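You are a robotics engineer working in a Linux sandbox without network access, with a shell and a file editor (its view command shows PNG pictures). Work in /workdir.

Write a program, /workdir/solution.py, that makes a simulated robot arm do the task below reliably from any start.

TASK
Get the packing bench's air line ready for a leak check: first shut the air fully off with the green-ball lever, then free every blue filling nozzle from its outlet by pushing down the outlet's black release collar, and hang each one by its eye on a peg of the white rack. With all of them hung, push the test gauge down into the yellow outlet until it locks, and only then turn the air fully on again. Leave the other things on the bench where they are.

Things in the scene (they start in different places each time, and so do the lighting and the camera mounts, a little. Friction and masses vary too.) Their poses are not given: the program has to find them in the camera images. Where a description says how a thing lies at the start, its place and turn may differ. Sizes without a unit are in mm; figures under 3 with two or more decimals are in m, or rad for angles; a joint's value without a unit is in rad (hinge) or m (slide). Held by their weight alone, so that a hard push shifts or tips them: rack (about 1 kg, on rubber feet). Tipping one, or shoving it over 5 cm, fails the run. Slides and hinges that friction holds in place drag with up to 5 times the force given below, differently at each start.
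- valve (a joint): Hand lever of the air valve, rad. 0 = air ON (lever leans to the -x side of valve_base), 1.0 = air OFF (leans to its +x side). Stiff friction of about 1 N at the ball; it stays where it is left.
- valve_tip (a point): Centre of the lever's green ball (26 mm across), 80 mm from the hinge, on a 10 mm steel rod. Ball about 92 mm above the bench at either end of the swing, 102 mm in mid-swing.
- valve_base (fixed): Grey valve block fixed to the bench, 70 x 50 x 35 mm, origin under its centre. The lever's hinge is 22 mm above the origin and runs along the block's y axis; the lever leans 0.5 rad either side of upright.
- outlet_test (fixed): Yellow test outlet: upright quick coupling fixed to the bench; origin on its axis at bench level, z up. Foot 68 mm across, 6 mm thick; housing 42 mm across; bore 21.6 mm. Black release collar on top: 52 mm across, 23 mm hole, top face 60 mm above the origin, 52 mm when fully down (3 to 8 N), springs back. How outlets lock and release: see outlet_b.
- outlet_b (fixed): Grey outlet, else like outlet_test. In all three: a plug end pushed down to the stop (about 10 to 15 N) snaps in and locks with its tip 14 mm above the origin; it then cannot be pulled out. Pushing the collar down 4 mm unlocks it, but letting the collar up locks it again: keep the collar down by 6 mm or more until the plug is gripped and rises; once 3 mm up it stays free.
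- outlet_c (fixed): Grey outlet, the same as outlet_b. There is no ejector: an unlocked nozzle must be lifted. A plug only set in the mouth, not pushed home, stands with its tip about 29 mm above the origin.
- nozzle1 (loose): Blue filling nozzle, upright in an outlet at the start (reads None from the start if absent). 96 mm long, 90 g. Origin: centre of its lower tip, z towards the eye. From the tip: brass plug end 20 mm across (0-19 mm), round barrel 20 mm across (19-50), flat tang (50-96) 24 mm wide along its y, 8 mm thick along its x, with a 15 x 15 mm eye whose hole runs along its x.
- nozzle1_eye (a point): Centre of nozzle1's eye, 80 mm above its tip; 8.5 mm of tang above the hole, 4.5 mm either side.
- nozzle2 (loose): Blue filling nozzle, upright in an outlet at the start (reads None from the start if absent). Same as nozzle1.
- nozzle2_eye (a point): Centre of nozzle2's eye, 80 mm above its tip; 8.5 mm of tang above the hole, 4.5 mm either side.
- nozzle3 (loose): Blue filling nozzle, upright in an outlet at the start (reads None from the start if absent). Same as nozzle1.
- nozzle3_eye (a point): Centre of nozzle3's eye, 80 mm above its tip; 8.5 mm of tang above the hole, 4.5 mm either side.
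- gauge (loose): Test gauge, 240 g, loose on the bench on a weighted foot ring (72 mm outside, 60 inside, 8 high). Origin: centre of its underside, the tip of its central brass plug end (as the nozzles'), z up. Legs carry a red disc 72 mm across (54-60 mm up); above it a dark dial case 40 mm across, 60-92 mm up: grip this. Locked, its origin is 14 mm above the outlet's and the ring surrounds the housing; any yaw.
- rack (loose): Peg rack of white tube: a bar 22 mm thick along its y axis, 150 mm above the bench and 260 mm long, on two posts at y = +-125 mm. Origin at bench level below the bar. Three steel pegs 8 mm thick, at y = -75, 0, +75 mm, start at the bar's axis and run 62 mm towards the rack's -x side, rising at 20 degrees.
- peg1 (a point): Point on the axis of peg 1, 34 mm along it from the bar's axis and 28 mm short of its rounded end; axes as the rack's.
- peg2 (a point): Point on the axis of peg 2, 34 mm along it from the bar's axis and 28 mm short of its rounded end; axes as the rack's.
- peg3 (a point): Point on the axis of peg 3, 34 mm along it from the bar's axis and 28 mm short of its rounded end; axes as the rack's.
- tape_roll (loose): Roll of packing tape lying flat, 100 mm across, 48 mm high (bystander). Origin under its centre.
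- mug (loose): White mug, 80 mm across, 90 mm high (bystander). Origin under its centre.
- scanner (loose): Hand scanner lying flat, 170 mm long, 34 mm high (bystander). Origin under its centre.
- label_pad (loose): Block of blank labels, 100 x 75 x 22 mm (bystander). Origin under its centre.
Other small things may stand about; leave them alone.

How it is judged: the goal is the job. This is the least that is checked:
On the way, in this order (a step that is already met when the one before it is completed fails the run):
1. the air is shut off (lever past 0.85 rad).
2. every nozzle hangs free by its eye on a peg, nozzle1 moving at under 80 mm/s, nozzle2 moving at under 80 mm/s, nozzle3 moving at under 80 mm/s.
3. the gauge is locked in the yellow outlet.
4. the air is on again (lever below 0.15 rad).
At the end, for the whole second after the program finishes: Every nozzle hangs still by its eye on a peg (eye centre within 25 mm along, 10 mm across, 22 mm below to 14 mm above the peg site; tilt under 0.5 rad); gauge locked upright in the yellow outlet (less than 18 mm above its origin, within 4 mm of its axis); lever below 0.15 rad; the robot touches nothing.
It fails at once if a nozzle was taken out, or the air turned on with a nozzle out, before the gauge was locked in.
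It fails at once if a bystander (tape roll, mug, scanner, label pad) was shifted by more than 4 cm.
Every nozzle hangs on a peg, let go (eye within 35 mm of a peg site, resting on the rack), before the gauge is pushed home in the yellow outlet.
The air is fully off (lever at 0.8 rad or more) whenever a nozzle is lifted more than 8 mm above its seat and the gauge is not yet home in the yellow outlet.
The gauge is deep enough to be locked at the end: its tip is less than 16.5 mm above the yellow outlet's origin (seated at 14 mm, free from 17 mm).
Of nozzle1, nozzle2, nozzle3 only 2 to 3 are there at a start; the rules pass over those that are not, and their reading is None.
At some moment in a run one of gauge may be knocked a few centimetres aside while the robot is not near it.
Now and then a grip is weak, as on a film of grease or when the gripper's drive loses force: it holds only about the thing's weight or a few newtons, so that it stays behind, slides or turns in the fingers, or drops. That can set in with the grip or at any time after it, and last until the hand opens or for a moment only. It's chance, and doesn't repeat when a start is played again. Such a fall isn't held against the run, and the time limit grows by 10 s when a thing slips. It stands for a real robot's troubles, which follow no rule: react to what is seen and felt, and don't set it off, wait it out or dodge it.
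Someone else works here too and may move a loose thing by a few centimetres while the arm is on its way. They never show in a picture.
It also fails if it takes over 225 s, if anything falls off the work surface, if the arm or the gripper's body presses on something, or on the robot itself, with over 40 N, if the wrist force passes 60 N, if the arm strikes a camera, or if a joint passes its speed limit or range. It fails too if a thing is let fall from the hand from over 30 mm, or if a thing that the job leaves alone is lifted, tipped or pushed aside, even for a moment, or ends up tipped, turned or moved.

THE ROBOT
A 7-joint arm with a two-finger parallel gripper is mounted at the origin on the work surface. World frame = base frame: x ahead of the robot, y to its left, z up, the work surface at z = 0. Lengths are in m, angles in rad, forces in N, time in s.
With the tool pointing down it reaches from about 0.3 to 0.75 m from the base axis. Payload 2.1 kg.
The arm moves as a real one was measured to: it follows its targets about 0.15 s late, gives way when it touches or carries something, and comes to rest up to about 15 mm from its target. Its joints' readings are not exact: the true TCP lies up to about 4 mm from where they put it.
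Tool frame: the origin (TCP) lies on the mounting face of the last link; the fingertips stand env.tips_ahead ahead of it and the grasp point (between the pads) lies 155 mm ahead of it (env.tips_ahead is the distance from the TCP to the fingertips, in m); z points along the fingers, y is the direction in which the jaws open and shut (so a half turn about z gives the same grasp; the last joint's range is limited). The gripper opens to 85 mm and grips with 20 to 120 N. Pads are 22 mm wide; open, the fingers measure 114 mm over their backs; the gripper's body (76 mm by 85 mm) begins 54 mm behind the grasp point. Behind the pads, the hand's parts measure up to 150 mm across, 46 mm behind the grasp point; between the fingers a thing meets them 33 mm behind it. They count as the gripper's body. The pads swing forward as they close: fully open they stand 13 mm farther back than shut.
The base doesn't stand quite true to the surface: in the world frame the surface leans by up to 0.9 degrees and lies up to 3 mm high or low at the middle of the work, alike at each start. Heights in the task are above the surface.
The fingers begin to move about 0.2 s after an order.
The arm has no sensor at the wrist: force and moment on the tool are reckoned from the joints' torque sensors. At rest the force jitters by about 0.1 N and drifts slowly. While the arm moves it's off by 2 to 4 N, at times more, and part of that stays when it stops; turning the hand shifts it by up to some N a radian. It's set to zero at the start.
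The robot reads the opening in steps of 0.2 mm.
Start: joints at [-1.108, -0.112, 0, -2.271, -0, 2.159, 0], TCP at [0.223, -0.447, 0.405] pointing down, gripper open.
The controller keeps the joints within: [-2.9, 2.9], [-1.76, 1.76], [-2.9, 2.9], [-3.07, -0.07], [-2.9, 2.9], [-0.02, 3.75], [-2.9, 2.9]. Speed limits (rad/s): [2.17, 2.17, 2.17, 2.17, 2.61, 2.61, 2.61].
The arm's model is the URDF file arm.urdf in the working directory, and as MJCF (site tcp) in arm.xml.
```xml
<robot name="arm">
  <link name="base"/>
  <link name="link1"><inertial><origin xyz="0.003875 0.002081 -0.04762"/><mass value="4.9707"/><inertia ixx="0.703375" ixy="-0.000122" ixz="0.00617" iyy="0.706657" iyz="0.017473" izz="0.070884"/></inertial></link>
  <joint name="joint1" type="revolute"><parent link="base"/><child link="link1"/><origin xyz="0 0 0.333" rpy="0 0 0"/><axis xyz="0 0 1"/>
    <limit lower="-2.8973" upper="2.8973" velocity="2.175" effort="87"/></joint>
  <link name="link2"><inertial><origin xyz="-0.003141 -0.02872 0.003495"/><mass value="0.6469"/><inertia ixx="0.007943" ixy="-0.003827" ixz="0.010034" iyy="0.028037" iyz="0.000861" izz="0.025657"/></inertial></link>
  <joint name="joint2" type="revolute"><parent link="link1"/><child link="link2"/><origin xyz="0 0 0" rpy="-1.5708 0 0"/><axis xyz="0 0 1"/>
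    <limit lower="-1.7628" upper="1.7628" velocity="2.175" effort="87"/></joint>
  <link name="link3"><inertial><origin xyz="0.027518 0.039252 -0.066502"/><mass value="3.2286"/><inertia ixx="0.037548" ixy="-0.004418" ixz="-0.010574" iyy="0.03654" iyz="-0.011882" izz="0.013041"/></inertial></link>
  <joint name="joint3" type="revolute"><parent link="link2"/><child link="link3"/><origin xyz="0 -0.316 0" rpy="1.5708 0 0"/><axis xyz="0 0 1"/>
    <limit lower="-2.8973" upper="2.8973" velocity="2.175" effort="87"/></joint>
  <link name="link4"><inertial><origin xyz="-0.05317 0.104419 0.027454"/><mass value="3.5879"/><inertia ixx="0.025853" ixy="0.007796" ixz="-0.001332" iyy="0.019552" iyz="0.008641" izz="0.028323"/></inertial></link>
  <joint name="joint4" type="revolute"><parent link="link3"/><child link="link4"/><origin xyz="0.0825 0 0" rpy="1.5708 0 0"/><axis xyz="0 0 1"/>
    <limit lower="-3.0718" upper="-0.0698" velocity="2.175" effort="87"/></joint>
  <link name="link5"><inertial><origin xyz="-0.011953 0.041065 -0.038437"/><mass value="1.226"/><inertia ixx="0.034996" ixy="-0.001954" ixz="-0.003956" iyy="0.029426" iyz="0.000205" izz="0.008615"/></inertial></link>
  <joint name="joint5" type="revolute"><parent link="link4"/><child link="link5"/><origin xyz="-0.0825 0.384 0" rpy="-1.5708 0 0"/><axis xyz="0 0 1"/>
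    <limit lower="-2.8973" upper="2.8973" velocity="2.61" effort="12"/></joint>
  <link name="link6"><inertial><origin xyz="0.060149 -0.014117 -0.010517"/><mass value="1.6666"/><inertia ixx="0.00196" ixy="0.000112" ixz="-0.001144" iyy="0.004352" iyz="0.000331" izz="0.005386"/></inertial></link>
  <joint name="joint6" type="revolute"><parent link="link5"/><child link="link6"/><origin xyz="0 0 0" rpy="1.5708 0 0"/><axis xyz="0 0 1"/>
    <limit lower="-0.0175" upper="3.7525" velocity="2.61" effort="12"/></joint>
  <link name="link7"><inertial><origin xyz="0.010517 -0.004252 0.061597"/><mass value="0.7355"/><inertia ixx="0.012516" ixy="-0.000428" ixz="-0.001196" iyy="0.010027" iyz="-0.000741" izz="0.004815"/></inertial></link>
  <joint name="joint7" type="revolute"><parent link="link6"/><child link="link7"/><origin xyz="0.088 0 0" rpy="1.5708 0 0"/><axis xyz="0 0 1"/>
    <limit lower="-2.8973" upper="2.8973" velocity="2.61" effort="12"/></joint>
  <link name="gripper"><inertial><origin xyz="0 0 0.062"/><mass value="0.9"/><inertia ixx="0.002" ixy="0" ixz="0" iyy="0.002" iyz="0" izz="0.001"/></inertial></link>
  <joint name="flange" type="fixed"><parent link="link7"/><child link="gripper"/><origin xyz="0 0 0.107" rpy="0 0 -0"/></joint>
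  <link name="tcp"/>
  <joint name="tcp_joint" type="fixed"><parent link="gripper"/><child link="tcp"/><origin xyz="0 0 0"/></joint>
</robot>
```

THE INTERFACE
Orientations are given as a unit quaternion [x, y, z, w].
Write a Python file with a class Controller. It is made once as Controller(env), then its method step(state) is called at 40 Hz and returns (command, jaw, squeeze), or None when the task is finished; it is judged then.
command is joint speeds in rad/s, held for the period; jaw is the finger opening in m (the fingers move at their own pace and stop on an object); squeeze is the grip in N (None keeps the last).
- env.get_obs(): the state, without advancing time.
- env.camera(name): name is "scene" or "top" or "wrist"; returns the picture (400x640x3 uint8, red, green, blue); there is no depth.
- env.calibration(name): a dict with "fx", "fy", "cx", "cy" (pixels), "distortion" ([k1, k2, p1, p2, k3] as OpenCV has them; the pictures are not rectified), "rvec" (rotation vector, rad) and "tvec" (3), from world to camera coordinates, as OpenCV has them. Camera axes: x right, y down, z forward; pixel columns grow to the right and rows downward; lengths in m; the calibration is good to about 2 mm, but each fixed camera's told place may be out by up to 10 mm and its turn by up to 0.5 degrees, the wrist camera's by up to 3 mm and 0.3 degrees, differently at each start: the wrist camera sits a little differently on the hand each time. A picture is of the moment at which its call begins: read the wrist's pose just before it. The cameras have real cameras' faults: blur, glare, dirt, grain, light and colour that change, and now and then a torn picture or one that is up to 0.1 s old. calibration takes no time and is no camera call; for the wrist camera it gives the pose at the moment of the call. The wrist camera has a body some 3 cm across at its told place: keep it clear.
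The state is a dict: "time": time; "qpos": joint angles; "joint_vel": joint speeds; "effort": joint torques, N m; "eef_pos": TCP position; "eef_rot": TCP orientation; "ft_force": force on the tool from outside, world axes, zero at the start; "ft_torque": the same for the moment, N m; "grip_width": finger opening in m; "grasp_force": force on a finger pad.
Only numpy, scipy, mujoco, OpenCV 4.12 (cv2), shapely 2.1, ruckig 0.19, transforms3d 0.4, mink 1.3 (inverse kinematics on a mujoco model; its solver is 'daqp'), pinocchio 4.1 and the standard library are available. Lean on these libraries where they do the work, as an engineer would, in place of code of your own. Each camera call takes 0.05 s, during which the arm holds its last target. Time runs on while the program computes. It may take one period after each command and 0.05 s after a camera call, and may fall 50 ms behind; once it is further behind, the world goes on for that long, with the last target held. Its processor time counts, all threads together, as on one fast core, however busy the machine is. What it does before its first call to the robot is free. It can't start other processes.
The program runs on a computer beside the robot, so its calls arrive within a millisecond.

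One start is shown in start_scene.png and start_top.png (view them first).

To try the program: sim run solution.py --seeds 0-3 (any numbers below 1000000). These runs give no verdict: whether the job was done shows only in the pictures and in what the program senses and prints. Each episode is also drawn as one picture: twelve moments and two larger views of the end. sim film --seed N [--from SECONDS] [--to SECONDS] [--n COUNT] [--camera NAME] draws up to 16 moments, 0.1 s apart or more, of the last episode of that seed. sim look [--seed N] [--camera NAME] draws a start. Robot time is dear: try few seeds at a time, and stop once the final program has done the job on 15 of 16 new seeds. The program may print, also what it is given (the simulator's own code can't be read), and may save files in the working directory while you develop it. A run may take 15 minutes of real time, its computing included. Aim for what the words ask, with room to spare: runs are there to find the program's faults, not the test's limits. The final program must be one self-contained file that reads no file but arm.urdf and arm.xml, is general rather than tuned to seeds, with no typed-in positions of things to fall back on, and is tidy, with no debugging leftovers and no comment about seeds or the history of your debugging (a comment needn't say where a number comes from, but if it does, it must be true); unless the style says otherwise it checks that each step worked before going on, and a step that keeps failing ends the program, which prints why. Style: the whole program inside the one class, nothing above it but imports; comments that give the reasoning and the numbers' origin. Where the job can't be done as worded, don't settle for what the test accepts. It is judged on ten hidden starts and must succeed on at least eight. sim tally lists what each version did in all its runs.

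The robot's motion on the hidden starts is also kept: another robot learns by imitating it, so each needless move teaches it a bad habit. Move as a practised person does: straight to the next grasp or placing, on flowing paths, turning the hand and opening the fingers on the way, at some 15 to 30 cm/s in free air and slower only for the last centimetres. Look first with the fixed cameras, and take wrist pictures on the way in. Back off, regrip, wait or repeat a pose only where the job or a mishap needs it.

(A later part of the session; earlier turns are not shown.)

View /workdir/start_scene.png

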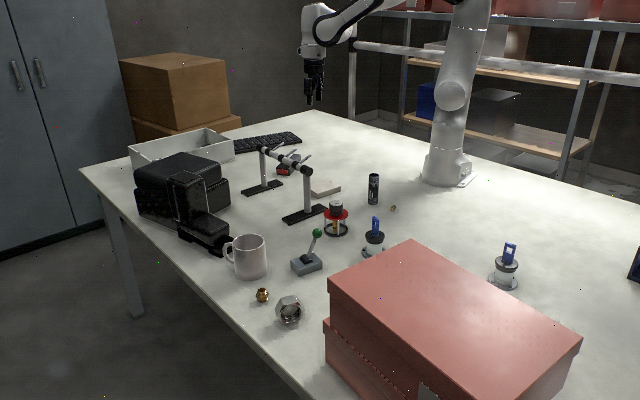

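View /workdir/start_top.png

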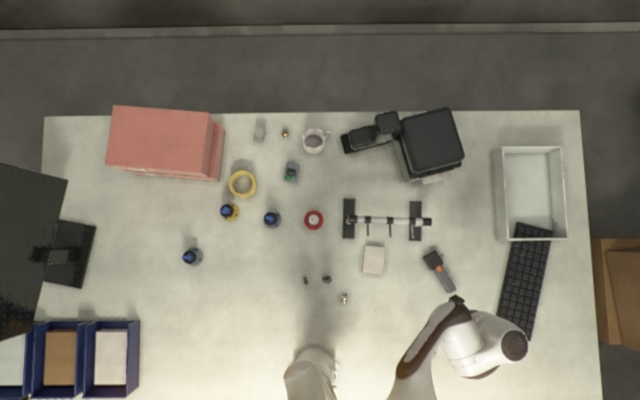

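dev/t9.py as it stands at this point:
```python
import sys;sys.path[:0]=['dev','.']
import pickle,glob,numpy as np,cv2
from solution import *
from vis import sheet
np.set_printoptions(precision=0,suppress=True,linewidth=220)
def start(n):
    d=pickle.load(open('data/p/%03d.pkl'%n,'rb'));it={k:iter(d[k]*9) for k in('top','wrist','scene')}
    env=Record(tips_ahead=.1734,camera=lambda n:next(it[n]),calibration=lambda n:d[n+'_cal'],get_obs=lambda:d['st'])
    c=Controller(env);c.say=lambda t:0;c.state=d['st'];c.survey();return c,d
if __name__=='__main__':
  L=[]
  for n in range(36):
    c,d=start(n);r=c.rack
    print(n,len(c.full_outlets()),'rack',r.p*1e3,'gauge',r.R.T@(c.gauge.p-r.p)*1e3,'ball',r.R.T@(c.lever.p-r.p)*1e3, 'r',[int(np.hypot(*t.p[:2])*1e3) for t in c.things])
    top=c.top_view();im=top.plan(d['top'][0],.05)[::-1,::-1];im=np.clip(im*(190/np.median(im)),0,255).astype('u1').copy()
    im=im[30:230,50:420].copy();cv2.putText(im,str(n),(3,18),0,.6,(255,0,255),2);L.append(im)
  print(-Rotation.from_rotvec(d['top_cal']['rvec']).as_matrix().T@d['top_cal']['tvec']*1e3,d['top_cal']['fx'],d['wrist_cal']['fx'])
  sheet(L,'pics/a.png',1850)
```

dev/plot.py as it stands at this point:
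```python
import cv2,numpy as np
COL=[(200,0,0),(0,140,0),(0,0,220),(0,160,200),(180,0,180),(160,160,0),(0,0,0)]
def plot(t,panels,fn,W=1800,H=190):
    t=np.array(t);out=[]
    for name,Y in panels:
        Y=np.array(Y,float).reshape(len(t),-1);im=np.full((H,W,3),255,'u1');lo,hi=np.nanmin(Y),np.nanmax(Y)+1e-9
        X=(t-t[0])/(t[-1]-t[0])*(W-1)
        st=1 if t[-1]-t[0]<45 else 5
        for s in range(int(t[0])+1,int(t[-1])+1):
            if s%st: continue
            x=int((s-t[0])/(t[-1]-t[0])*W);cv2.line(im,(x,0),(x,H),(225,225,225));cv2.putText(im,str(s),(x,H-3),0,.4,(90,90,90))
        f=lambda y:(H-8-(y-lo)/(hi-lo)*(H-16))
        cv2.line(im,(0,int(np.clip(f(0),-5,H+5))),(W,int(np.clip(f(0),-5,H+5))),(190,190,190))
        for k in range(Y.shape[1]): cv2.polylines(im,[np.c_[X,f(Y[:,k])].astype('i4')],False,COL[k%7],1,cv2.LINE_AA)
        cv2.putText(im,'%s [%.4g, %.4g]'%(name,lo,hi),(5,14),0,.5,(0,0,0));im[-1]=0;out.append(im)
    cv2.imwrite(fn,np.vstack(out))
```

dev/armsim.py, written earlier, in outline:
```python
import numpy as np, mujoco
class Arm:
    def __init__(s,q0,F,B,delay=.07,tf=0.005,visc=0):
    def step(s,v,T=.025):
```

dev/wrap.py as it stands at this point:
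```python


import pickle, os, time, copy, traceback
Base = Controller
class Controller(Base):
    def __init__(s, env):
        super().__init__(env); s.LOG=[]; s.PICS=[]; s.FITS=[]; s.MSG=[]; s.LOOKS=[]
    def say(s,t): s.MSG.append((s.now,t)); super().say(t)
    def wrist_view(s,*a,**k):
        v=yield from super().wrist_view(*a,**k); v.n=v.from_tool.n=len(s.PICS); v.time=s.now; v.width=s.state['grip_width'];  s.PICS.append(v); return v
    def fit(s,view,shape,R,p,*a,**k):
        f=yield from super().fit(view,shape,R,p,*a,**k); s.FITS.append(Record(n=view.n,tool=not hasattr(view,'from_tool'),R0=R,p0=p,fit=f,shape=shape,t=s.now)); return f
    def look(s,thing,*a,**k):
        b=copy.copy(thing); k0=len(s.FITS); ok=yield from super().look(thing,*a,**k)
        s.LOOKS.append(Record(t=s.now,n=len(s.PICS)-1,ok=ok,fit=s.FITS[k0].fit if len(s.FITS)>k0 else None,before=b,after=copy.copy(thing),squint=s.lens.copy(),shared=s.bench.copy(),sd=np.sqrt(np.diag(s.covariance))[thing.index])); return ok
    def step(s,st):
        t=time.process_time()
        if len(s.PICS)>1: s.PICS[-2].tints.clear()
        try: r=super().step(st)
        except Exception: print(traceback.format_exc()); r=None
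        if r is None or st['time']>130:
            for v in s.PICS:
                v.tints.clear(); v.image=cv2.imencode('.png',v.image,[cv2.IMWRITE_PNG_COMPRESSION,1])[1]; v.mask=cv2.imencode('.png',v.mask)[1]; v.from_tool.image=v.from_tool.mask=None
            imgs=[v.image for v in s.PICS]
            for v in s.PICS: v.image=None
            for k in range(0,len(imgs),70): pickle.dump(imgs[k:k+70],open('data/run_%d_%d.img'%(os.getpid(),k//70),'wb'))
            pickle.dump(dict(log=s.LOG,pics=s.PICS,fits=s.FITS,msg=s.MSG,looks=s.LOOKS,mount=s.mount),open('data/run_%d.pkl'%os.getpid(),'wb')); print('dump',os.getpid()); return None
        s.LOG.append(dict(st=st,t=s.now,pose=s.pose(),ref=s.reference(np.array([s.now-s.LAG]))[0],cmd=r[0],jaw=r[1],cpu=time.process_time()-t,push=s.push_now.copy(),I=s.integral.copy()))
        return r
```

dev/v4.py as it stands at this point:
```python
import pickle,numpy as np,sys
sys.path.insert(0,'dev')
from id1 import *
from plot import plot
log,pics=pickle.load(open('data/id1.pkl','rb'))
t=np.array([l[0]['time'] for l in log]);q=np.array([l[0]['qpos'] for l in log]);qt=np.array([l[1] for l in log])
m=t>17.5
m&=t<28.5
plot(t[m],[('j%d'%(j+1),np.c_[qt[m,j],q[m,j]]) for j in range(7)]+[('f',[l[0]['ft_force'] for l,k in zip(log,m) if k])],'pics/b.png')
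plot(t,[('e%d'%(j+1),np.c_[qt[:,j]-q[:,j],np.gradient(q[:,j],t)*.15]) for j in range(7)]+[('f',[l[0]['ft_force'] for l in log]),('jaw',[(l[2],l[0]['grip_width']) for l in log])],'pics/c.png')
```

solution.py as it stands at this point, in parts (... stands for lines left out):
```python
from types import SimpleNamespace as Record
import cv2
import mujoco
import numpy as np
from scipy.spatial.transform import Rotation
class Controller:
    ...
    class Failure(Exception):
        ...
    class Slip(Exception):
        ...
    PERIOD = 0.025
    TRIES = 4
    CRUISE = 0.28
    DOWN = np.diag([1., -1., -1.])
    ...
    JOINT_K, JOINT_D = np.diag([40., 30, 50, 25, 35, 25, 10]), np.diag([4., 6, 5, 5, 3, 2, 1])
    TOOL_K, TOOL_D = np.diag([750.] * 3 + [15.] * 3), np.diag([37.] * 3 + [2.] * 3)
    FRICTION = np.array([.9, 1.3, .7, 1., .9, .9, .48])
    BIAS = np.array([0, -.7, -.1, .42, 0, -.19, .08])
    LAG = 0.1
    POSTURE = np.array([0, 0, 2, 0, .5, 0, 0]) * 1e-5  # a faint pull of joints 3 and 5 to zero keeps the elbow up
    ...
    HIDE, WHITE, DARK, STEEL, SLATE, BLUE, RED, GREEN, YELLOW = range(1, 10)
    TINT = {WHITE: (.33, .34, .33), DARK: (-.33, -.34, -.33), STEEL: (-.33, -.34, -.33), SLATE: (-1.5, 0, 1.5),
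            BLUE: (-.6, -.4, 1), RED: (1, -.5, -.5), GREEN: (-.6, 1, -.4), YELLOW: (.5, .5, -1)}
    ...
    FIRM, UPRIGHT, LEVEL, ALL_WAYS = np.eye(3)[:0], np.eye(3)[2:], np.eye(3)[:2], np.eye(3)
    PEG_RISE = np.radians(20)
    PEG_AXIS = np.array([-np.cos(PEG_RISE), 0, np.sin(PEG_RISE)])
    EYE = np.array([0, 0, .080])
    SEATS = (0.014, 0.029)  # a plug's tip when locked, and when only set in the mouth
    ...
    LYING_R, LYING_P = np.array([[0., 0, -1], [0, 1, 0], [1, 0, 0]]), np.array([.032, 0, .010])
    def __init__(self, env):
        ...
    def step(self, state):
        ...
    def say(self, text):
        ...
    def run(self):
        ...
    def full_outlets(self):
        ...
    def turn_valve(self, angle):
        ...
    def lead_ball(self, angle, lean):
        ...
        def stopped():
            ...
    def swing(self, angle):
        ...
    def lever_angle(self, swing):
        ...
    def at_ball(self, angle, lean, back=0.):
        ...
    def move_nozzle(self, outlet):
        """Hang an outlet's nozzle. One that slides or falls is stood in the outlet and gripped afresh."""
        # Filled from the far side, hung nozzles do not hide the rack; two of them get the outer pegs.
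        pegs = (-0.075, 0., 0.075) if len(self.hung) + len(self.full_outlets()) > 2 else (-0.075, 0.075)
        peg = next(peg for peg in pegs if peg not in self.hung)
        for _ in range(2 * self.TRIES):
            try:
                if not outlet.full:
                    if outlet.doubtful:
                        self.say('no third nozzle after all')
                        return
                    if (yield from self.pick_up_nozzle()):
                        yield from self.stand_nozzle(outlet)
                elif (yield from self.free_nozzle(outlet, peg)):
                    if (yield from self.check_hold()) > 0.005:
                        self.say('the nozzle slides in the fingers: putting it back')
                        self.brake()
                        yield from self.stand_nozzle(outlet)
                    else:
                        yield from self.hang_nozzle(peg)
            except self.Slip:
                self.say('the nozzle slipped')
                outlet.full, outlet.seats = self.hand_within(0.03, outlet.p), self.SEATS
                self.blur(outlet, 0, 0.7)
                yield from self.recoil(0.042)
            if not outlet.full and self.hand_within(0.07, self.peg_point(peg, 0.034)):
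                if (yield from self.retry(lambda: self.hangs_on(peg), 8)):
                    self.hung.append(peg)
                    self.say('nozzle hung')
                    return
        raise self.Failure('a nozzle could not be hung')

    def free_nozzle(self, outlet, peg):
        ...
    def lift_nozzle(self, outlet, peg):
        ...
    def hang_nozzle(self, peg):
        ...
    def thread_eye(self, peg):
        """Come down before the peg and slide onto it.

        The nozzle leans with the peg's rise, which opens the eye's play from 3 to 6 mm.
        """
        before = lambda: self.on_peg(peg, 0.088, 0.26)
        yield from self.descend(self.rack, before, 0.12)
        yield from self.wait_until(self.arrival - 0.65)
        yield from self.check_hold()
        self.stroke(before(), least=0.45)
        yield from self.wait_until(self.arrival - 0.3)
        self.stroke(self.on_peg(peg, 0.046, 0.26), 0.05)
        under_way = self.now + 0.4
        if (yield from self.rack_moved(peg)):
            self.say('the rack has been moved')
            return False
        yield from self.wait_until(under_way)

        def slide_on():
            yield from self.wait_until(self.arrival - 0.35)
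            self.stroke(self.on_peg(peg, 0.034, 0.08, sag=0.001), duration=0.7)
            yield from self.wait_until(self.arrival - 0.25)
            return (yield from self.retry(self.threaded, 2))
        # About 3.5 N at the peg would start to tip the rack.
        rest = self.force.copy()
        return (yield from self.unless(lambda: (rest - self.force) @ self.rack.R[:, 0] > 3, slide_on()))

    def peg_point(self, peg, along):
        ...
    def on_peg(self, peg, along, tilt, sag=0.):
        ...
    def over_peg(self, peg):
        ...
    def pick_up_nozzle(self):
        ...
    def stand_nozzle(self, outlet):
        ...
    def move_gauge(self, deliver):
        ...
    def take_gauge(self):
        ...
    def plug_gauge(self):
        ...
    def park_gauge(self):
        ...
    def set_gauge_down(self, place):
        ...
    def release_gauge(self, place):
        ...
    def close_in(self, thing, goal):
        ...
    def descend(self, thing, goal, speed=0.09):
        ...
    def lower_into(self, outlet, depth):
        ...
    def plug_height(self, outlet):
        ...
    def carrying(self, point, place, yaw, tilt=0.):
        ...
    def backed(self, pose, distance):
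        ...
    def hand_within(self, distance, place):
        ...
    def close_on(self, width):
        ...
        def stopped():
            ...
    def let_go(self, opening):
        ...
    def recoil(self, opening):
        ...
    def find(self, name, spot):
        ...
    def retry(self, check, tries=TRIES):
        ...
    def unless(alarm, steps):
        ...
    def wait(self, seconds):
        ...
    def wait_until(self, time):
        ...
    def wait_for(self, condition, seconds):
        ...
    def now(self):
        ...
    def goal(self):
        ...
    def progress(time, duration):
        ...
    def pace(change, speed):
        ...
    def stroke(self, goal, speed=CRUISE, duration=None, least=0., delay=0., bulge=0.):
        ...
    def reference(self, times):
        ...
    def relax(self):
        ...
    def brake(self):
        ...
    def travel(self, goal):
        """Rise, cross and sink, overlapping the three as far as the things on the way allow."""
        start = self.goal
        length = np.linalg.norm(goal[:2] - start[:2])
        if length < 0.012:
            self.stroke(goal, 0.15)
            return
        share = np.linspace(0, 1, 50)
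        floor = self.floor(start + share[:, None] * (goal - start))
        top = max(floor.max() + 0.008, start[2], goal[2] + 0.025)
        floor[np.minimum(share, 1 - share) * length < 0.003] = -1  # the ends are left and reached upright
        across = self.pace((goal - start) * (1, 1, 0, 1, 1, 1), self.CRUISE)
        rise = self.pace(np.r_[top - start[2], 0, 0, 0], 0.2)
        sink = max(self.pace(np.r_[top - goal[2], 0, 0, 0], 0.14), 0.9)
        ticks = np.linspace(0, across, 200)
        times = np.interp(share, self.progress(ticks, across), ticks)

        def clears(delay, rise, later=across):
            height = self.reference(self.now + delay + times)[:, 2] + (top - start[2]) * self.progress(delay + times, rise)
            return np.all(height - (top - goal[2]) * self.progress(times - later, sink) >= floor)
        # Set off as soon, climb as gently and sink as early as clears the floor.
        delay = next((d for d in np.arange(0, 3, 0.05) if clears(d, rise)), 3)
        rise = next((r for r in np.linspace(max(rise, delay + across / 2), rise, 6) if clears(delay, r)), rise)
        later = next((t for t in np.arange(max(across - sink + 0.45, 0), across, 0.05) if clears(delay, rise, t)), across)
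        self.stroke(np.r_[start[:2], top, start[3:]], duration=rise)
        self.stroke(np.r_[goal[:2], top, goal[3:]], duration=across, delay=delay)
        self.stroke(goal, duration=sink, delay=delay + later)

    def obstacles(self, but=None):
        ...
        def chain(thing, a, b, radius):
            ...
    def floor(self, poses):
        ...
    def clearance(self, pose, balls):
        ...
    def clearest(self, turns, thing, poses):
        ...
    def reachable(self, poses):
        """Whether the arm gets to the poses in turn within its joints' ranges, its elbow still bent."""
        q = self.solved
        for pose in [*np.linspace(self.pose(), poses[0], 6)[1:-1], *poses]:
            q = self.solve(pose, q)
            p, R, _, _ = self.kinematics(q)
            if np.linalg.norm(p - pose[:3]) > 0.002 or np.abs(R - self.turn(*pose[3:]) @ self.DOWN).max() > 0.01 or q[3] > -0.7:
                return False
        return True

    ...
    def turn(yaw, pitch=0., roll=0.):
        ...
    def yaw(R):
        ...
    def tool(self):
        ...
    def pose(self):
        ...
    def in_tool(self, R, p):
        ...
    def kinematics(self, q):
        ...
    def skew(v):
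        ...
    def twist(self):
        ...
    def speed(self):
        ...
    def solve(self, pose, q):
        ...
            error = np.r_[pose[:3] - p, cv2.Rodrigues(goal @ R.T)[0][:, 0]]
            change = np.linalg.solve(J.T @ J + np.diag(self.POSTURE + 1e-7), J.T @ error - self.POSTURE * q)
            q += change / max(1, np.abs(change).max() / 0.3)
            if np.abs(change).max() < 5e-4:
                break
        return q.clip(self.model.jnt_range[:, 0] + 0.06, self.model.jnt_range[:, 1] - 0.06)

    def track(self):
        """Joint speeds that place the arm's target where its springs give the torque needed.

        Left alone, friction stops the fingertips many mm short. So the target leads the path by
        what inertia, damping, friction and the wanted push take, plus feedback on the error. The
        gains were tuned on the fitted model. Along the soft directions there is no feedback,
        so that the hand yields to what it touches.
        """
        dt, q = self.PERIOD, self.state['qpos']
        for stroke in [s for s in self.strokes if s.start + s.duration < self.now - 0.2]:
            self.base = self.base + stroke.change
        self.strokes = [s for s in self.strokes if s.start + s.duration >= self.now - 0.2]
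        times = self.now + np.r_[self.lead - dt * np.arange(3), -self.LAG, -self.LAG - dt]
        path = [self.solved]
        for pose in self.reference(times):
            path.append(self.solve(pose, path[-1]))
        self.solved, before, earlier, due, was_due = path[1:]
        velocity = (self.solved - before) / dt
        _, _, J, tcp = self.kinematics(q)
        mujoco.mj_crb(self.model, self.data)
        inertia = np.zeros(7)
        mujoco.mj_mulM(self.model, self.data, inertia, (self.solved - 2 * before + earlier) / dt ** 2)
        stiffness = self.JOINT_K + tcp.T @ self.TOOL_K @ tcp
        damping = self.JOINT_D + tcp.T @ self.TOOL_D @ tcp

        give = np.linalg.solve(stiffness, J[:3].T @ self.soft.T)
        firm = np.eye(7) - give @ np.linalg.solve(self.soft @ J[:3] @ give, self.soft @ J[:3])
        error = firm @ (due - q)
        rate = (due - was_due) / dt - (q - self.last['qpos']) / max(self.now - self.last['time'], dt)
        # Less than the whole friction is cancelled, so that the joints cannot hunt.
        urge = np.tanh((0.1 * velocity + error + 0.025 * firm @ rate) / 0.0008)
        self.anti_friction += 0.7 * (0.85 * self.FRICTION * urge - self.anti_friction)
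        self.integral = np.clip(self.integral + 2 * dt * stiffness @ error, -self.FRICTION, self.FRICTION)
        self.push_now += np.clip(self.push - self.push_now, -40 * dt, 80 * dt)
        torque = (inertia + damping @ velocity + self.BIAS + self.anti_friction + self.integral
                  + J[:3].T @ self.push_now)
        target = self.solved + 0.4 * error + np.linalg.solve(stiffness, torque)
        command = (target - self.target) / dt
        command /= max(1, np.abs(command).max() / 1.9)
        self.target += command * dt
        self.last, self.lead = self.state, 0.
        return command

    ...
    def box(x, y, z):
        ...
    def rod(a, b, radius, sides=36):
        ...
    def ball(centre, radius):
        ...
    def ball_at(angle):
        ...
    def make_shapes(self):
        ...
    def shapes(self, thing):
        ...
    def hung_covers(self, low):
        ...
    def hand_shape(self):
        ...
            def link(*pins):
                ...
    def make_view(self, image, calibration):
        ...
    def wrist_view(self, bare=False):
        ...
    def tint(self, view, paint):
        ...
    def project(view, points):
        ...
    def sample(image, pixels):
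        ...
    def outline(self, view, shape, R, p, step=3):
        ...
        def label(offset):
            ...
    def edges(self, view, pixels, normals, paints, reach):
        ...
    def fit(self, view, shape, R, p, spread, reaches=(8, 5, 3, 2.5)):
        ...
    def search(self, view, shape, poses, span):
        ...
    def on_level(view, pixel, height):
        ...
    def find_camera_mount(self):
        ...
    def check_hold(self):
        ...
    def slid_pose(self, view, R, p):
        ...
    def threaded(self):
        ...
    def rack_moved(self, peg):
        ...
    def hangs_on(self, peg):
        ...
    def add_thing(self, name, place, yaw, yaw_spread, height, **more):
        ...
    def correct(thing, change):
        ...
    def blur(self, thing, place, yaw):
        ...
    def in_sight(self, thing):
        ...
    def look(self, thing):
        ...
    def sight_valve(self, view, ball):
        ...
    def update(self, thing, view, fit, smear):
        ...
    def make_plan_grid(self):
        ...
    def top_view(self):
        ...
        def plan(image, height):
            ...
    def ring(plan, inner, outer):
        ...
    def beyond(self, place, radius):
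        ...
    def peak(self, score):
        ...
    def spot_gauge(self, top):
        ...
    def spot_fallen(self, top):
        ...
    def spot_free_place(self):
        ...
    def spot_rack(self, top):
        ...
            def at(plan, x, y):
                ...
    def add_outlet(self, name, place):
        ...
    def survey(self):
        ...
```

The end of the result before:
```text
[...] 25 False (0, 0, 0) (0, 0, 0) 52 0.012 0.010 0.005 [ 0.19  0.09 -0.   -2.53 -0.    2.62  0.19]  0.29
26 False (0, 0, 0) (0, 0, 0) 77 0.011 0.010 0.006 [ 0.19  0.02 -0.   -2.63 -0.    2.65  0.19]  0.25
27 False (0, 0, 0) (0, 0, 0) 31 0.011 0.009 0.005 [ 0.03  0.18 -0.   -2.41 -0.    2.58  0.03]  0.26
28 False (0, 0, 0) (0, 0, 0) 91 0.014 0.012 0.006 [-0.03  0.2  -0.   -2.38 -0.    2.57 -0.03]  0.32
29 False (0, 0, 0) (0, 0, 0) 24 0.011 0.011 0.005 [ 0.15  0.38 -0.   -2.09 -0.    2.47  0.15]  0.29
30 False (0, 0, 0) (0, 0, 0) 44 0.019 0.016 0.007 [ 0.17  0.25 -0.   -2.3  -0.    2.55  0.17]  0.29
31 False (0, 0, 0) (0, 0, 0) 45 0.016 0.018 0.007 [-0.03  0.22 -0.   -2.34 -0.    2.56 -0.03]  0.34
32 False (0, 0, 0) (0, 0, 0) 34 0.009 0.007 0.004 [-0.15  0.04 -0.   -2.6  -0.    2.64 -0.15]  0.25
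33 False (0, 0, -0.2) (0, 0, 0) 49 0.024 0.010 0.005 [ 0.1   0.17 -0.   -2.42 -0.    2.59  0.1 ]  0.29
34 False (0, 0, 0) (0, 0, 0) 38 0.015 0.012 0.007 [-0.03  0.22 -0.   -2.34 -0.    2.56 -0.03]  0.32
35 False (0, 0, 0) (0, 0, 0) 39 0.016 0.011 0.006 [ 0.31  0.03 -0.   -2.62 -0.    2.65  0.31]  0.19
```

```bash
cd /workdir && python3 - <<'EOF'
s=open('solution.py').read()
def rep(a,b):
    global s
    assert s.count(a)==1,(s.count(a),a);s=s.replace(a,b)
rep("""        across = self.pace((goal - start) * (1, 1, 0, 1, 1, 1), self.CRUISE)
""","""        # A slanted hand can take more turning of the wrist than its own turn suggests.
        joints = np.diff(self.solve_path(np.linspace(start, goal, 9)), axis=0)
        across = max(self.pace((goal - start) * (1, 1, 0, 1, 1, 1), self.CRUISE), np.abs(joints).max() * 8 / 1.5 + 0.5)
""")
rep("""        q = self.solved
        for pose in [*np.linspace(self.pose(), poses[0], 6)[1:-1], *poses]:
            q = self.solve(pose, q)
""","""        poses = [*np.linspace(self.pose(), poses[0], 7)[1:-1], *poses]
        for pose, q in zip(poses, self.solve_path(poses)):
""")
rep("""        path = [self.solved]
        for pose in self.reference(times):
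            path.append(self.solve(pose, path[-1]))
        self.solved, before, earlier, due, was_due = path[1:]
""","""        self.solved, before, earlier, due, was_due = self.solve_path(self.reference(times))
""")
rep("    def track(self):",'''    def solve_path(self, poses):
        path = [self.solved]
        for pose in poses:
            path.append(self.solve(pose, path[-1]))
        return path[1:]

    def track(self):''')
open('solution.py','w').write(s)
w=open('dev/wrap.py').read()
if 'check_hold' not in w:
    w=w.replace("    def step(s,st):","""    def check_hold(s):
        r=yield from super().check_hold(); h=s.held; pt=s.EYE if h.shape is s.NOZZLE else np.zeros(3); f=s.FITS[-1].fit
        s.say('   hold %s pitch %.2f shift %.1f good %.2f'%(np.round((h.p+h.R@pt)*1e3,1).tolist(),np.arctan2(h.R[0,2],-h.R[2,2]),r*1e3,f.good if f else 0)); return r
    def close_on(s,w):
        z=s.pose()[2]; o=min(s.outlets,key=lambda o:np.linalg.norm(o.p-s.pose()[:3])); r=yield from super().close_on(w)
        s.say('   grip %.1f mm %.0f N, z over outlet %.1f'%(s.state['grip_width']*1e3,s.state['grasp_force'],(z-o.p[2])*1e3)); return r
    def step(s,st):""").replace("st['time']>130","st['time']>150")
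    open('dev/wrap.py','w').write(w)
EOF
cat > dev/t14.py <<'E'
from t9 import *
from plot import plot
from armsim import Arm
c,d=start(14);st=dict(d['st']);c.solved=st['qpos'].copy();c.base=c.pose()
way=[(.63,.1,.15,.2,0,0),(.47,-.13,.13,.4,-1.05,0),(.45,.27,.11,.4,-1.05,0),(.5,.3,.13,0,0,0),(.5,0,.09,2.2,-.6,0),(.5,.3,.13,1.9,.97,0),(.5,.35,.13,0,0,0)]
T=[];Q=[];E=[]
for w in way:
    w=np.array(w);print(c.reachable([w]));c.travel(w)
    while c.now<c.arrival:
        st['time']+=.025;c.state=st;r=c.reference(np.array([c.now]))[0];c.solved=c.solve(r,c.solved);p,R,_,_=c.kinematics(c.solved);st['eef_pos']=p-R@c.tip;st['eef_rot']=Rotation.from_matrix(R).as_quat();T.append(c.now);Q.append(c.solved);E.append((p-r[:3])*1e3)
Q=np.array(Q);V=np.gradient(Q,.025,axis=0)
plot(T,[('q',Q),('v',V),('a',np.gradient(V,.025,axis=0)),('e',E)],'pics/b.png',H=250)
E
python3 dev/t14.py
```

View /workdir/pics/b.png

```text
True
True
False
False
False
False
False
```

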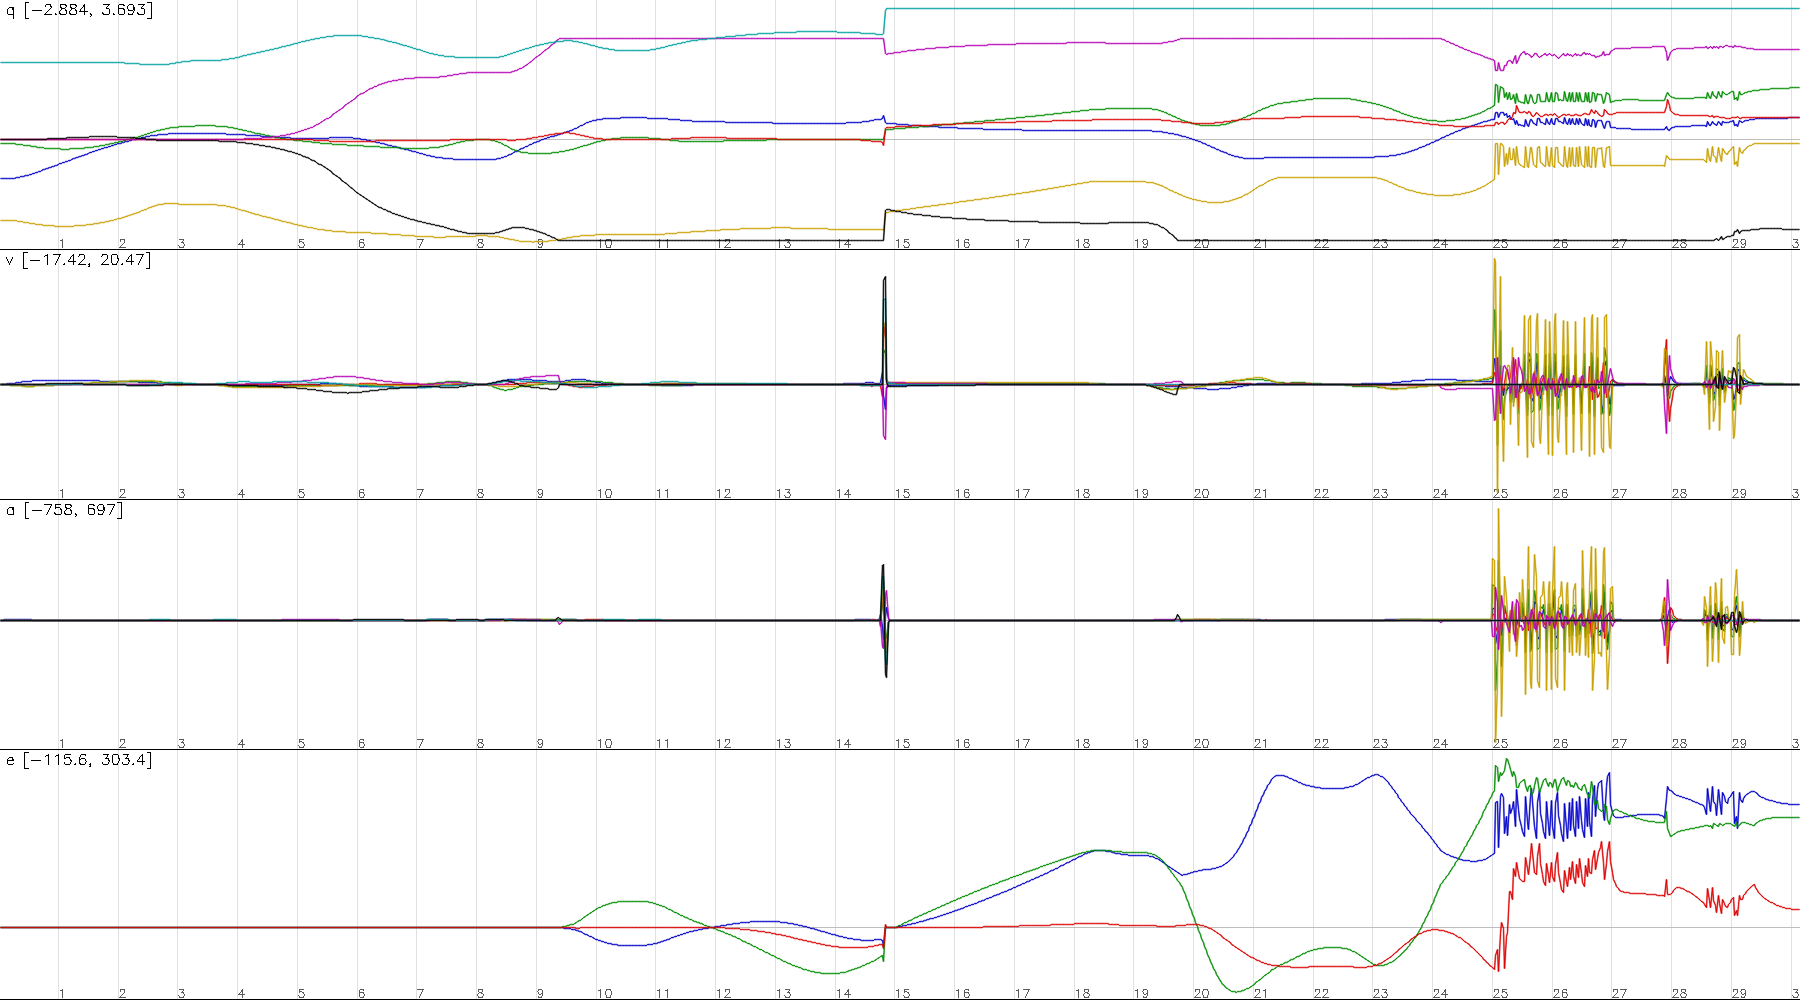

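```bash
cd /workdir && cat > dev/t15.py <<'E'
from t9 import *
np.set_printoptions(precision=2,suppress=True,linewidth=220)
c,d=start(14);q0=c.state['qpos'].copy();g=c.gauge;c.jaw=.062
at = lambda turn, back=0.: c.backed(np.r_[g.p + g.R[:, 2] * 0.079, turn], back - 0.012)
def run(way,q):
    worst=0;e=0
    for a,b in zip(way,way[1:]):
        for p in np.linspace(a,b,40):
            n=c.solve(p,q);worst=max(worst,abs(n-q).max()*40*(p is not a));q=n;e=max(e,np.linalg.norm(c.kinematics(q)[0]-p[:3]),abs(c.kinematics(q)[1]-c.turn(*p[3:])@c.DOWN).max())
    return q,worst,e
for w3,w5 in((2,.5),(1,1),(1,3),(.5,5)):
    c.POSTURE=np.array([0,0,w3,0,w5,0,0])*1e-5;print(w3,w5)
    s=np.array([.63,.1,.2,0,0,0]);q=c.solve(s,c.solve(s,q0))
    for t in [(y,p,0) for p in(-.75,-.85,-.95,-1.05) for y in(0,.2,.4)]:
        q1,w,e=run([s,at(t,.1),at(t)],q);q2,w2,e2=run([at(t),at(t,.1),np.r_[.5,.27,.08,t],np.r_[.5,.3,.13,0,0,0]],q1)
        print('  ',t,'%.0f'%(c.clearance(at(t),c.obstacles(g))*1e3),q1,'%.1f %.3f | %.1f %.3f'%(w,e,w2,e2))
    for r in(.42,.52,.66):
      print('  stand',r,[('%.1f'%w if e<.003 else '--') for y in np.arange(-3,3.1,.5) for q1,w,e in [run([s,np.r_[r,0,.08,y,.97,0],s],q)]])
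      print('  pick ',r,[('%.1f'%w if e<.003 else '--') for y in np.arange(-3,3.1,.5) for q1,w,e in [run([s,np.r_[r,0,.01,y,-.6,0],s],q)]])
E
python3 dev/t15.py
```

```text
2 0.5
   (0, -0.75, 0) -9 [ 0.08  0.29 -0.2  -2.31  2.59  2.9  -2.65] 13.0 0.000 | 40.5 0.570
   (0.2, -0.75, 0) -3 [-0.11  0.27 -0.06 -2.35  2.22  2.82 -2.5 ] 6.3 0.000 | 60.8 0.310
   (0.4, -0.75, 0) -5 [-0.24  0.27  0.02 -2.36  1.89  2.72 -2.4 ] 4.7 0.000 | 48.5 0.193
   (0, -0.85, 0) 0 [-0.03  0.27 -0.14 -2.37  2.73  2.77 -2.84] 17.9 0.008 | 39.5 0.626
   (0.2, -0.85, 0) 6 [-0.16  0.27 -0.05 -2.39  2.36  2.7  -2.67] 8.1 0.000 | 40.3 0.433
   (0.4, -0.85, 0) 4 [-0.28  0.28  0.01 -2.39  2.02  2.6  -2.56] 5.8 0.000 | 48.7 0.175
   (0, -0.95, 0) 9 [-0.12  0.26 -0.08 -2.44  2.8   2.62 -2.84] 24.2 0.106 | 38.4 0.681
   (0.2, -0.95, 0) 14 [-0.22  0.27 -0.03 -2.44  2.44  2.56 -2.79] 10.2 0.000 | 45.5 0.433
   (0.4, -0.95, 0) 12 [-0.33  0.29  0.02 -2.41  2.1   2.48 -2.68] 7.0 0.000 | 48.9 0.203
   (0, -1.05, 0) 17 [-0.18  0.27 -0.03 -2.5   2.84  2.45 -2.84] 34.5 0.167 | 40.3 0.731
   (0.2, -1.05, 0) 21 [-0.28  0.28 -0.01 -2.48  2.49  2.41 -2.84] 12.7 0.041 | 48.9 0.473
   (0.4, -1.05, 0) 19 [-0.39  0.31  0.03 -2.44  2.15  2.35 -2.78] 8.4 0.000 | 48.9 0.247
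  stand 0.42 ['--', '3.9', '2.2', '1.3', '1.0', '1.0', '1.0', '1.0', '1.2', '1.8', '2.7', '4.6', '--']
  pick  0.42 ['--', '--', '3.6', '3.5', '4.0', '6.0', '--', '8.5', '5.2', '4.4', '4.3', '--', '--']
  stand 0.52 ['--', '4.4', '2.6', '1.3', '1.1', '1.1', '1.6', '1.1', '1.3', '1.8', '3.0', '5.0', '--']
  pick  0.52 ['--', '3.7', '3.4', '3.2', '3.5', '5.4', '--', '7.7', '4.5', '4.0', '4.0', '4.3', '--']
  stand 0.66 ['7.1', '4.9', '2.7', '1.3', '--', '--', '--', '--', '--', '1.8', '3.0', '5.4', '7.6']
  pick  0.66 ['--', '9.2', '3.1', '2.7', '2.6', '6.9', '1.4', '8.1', '3.3', '3.3', '3.6', '9.6', '--']
1 1
   (0, -0.75, 0) -9 [ 2.84 -1.7   0.03 -2.25  0.16  3.69 -2.84] 57.7 1.730 | 109.6 1.730
   (0.2, -0.75, 0) -3 [ 0.03  0.28 -0.19 -2.36  2.2   2.79 -2.46] 6.4 0.000 | 59.8 0.065
   (0.4, -0.75, 0) -5 [-0.28  0.27  0.07 -2.36  1.89  2.73 -2.41] 4.7 0.000 | 58.7 0.041
   (0, -0.85, 0) 0 [-0.4   0.5   0.11 -2.62 -0.27  3.69 -0.06] 42.9 0.197 | 22.4 0.241
   (0.2, -0.85, 0) 6 [-0.04  0.27 -0.17 -2.4   2.35  2.68 -2.64] 8.3 0.000 | 49.7 0.233
   (0.4, -0.85, 0) 4 [-0.31  0.28  0.05 -2.39  2.02  2.61 -2.56] 5.8 0.000 | 63.0 0.081
   (0, -0.95, 0) 9 [-0.38  0.58  0.07 -2.61 -0.28  3.69 -0.07] 32.8 0.342 | 24.2 0.424
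   (0.2, -0.95, 0) 14 [-0.15  0.27 -0.1  -2.44  2.44  2.55 -2.77] 10.3 0.000 | 71.0 0.439
   (0.4, -0.95, 0) 12 [-0.38  0.29  0.06 -2.41  2.1   2.49 -2.69] 7.0 0.000 | 59.8 0.202
   (0, -1.05, 0) 17 [-0.35  0.68  0.04 -2.59 -0.29  3.69 -0.07] 20.1 0.509 | 29.9 0.600
   (0.2, -1.05, 0) 21 [-0.27  0.28 -0.02 -2.48  2.49  2.41 -2.84] 12.6 0.038 | 60.1 0.473
   (0.4, -1.05, 0) 19 [-0.47  0.32  0.11 -2.44  2.15  2.37 -2.79] 8.4 0.000 | 65.8 0.255
  stand 0.42 ['--', '3.9', '2.3', '1.3', '1.1', '1.0', '1.0', '1.0', '1.2', '1.7', '2.8', '4.6', '--']
  pick  0.42 ['--', '3.9', '3.6', '3.5', '4.0', '6.2', '--', '9.3', '5.2', '4.4', '4.3', '4.5', '--']
  stand 0.52 ['--', '4.5', '2.8', '1.4', '1.1', '1.1', '1.6', '1.1', '1.3', '1.8', '3.3', '5.1', '--']
  pick  0.52 ['--', '3.6', '3.3', '3.0', '23.4', '6.4', '--', '5.0', '14.6', '3.7', '3.9', '4.2', '--']
  stand 0.66 ['--', '20.3', '8.3', '1.3', '--', '--', '--', '--', '--', '1.8', '8.9', '17.0', '--']
  pick  0.66 ['--', '9.2', '2.9', '2.4', '1.9', '1.6', '1.4', '2.0', '2.3', '2.9', '3.3', '9.6', '--']
1 3
   (0, -0.75, 0) -9 [ 1.92 -0.79 -2.02 -2.58  0.55  3.69 -1.09] 9.5 0.135 | 33.3 1.805
   (0.2, -0.75, 0) -3 [ 1.81 -0.74 -2.04 -2.6   0.33  3.63 -1.11] 27.4 0.000 | 50.7 1.825
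   (0.4, -0.75, 0) -5 [-0.4   0.28  0.19 -2.36  1.88  2.75 -2.42] 4.7 0.000 | 70.6 0.181
   (0, -0.85, 0) 0 [ 1.73 -1.7  -1.28 -2.36  0.45  3.69 -2.84] 62.4 1.653 | 89.7 1.972
   (0.2, -0.85, 0) 6 [ 1.7  -0.97 -1.96 -2.61  0.34  3.69 -1.32] 31.4 0.071 | 120.0 1.747
   (0.4, -0.85, 0) 4 [-0.39  0.28  0.12 -2.38  2.01  2.63 -2.57] 5.8 0.000 | 61.8 0.161
   (0, -0.95, 0) 9 [-0.51  0.59  0.21 -2.62 -0.24  3.69 -0.16] 34.7 0.328 | 7.7 0.423
   (0.2, -0.95, 0) 14 [ 0.    0.28 -0.25 -2.45  2.43  2.52 -2.74] 10.7 0.001 | 60.2 0.506
   (0.4, -0.95, 0) 12 [-0.48  0.3   0.17 -2.41  2.1   2.52 -2.7 ] 7.0 0.000 | 61.2 0.241
   (0, -1.05, 0) 17 [-0.43  0.68  0.12 -2.59 -0.27  3.69 -0.13] 23.9 0.495 | 23.0 0.600
   (0.2, -1.05, 0) 21 [-0.24  0.28 -0.05 -2.48  2.49  2.4  -2.84] 12.6 0.031 | 104.5 0.452
   (0.4, -1.05, 0) 19 [-0.65  0.33  0.29 -2.43  2.14  2.41 -2.82] 8.4 0.000 | 54.4 0.480
  stand 0.42 ['--', '3.9', '2.5', '7.8', '1.6', '1.0', '1.0', '1.0', '1.6', '7.5', '20.8', '4.6', '--']
  pick  0.42 ['--', '3.8', '6.4', '--', '--', '29.2', '--', '16.3', '27.4', '--', '23.4', '4.4', '--']
  stand 0.52 ['--', '7.3', '4.6', '2.7', '1.3', '1.1', '1.6', '1.1', '1.2', '2.8', '4.3', '6.4', '--']
  pick  0.52 ['--', '3.4', '3.0', '3.3', '4.0', '3.2', '--', '3.3', '4.5', '4.3', '3.5', '3.9', '--']
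  stand 0.66 ['--', '3.9', '2.6', '1.6', '--', '--', '--', '--', '--', '1.8', '3.0', '4.3', '--']
  pick  0.66 ['--', '9.2', '2.7', '2.0', '1.5', '1.4', '1.4', '1.6', '2.0', '2.4', '3.0', '9.6', '--']
0.5 5
   (0, -0.75, 0) -9 [ 2.12 -0.57 -2.3  -2.62  0.23  3.69 -0.66] 6.5 0.046 | 59.4 0.947
   (0.2, -0.75, 0) -3 [ 1.87 -0.66 -2.15 -2.61  0.12  3.62 -0.88] 18.0 0.000 | 45.3 0.750
   (0.4, -0.75, 0) -5 [ 1.7  -0.74 -2.05 -2.57  0.06  3.42 -1.1 ] 33.8 0.000 | 8.9 0.653
   (0, -0.85, 0) 0 [ 1.98 -0.78 -2.17 -2.63  0.24  3.69 -0.85] 8.6 0.188 | 64.5 0.908
   (0.2, -0.85, 0) 6 [ 1.77 -0.85 -2.08 -2.63  0.12  3.69 -1.05] 21.9 0.042 | 66.9 0.857
   (0.4, -0.85, 0) 4 [ 1.62 -0.9  -2.01 -2.59  0.07  3.5  -1.24] 40.1 0.000 | 12.1 0.682
   (0, -0.95, 0) 9 [ 1.83 -1.09 -2.04 -2.62  0.23  3.69 -1.15] 11.7 0.371 | 91.7 2.000
   (0.2, -0.95, 0) 14 [ 1.67 -1.07 -2.02 -2.63  0.12  3.69 -1.26] 28.0 0.137 | 97.7 2.000
   (0.4, -0.95, 0) 12 [ 1.54 -1.08 -1.98 -2.6   0.07  3.56 -1.41] 42.7 0.000 | 97.2 2.000
   (0, -1.05, 0) 17 [-0.82  0.76  0.52 -2.61 -0.19  3.69 -0.43] 19.8 0.378 | 11.8 0.599
   (0.2, -1.05, 0) 21 [ 1.56 -1.33 -1.97 -2.64  0.1   3.69 -1.51] 35.4 0.205 | 115.1 1.702
   (0.4, -1.05, 0) 19 [-1.67  1.23  1.14 -2.61 -0.04  3.59 -1.47] 71.9 0.046 | 11.8 0.538
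  stand 0.42 ['--', '--', '3.8', '2.8', '1.7', '1.0', '1.0', '1.0', '1.7', '2.7', '3.7', '--', '--']
  pick  0.42 ['--', '4.3', '6.0', '8.2', '10.1', '10.2', '--', '9.0', '11.1', '11.5', '9.0', '6.4', '--']
  stand 0.52 ['--', '4.1', '2.7', '2.0', '1.3', '1.1', '1.6', '1.1', '1.3', '2.0', '2.8', '4.7', '--']
  pick  0.52 ['--', '3.0', '2.7', '2.9', '2.9', '2.2', '--', '2.6', '3.5', '3.7', '3.6', '3.4', '--']
  stand 0.66 ['--', '3.9', '2.5', '1.4', '--', '--', '--', '--', '--', '1.8', '2.9', '4.3', '--']
  pick  0.66 ['--', '9.2', '2.8', '1.8', '1.5', '1.4', '1.4', '1.6', '1.9', '2.2', '3.0', '9.6', '--']
```

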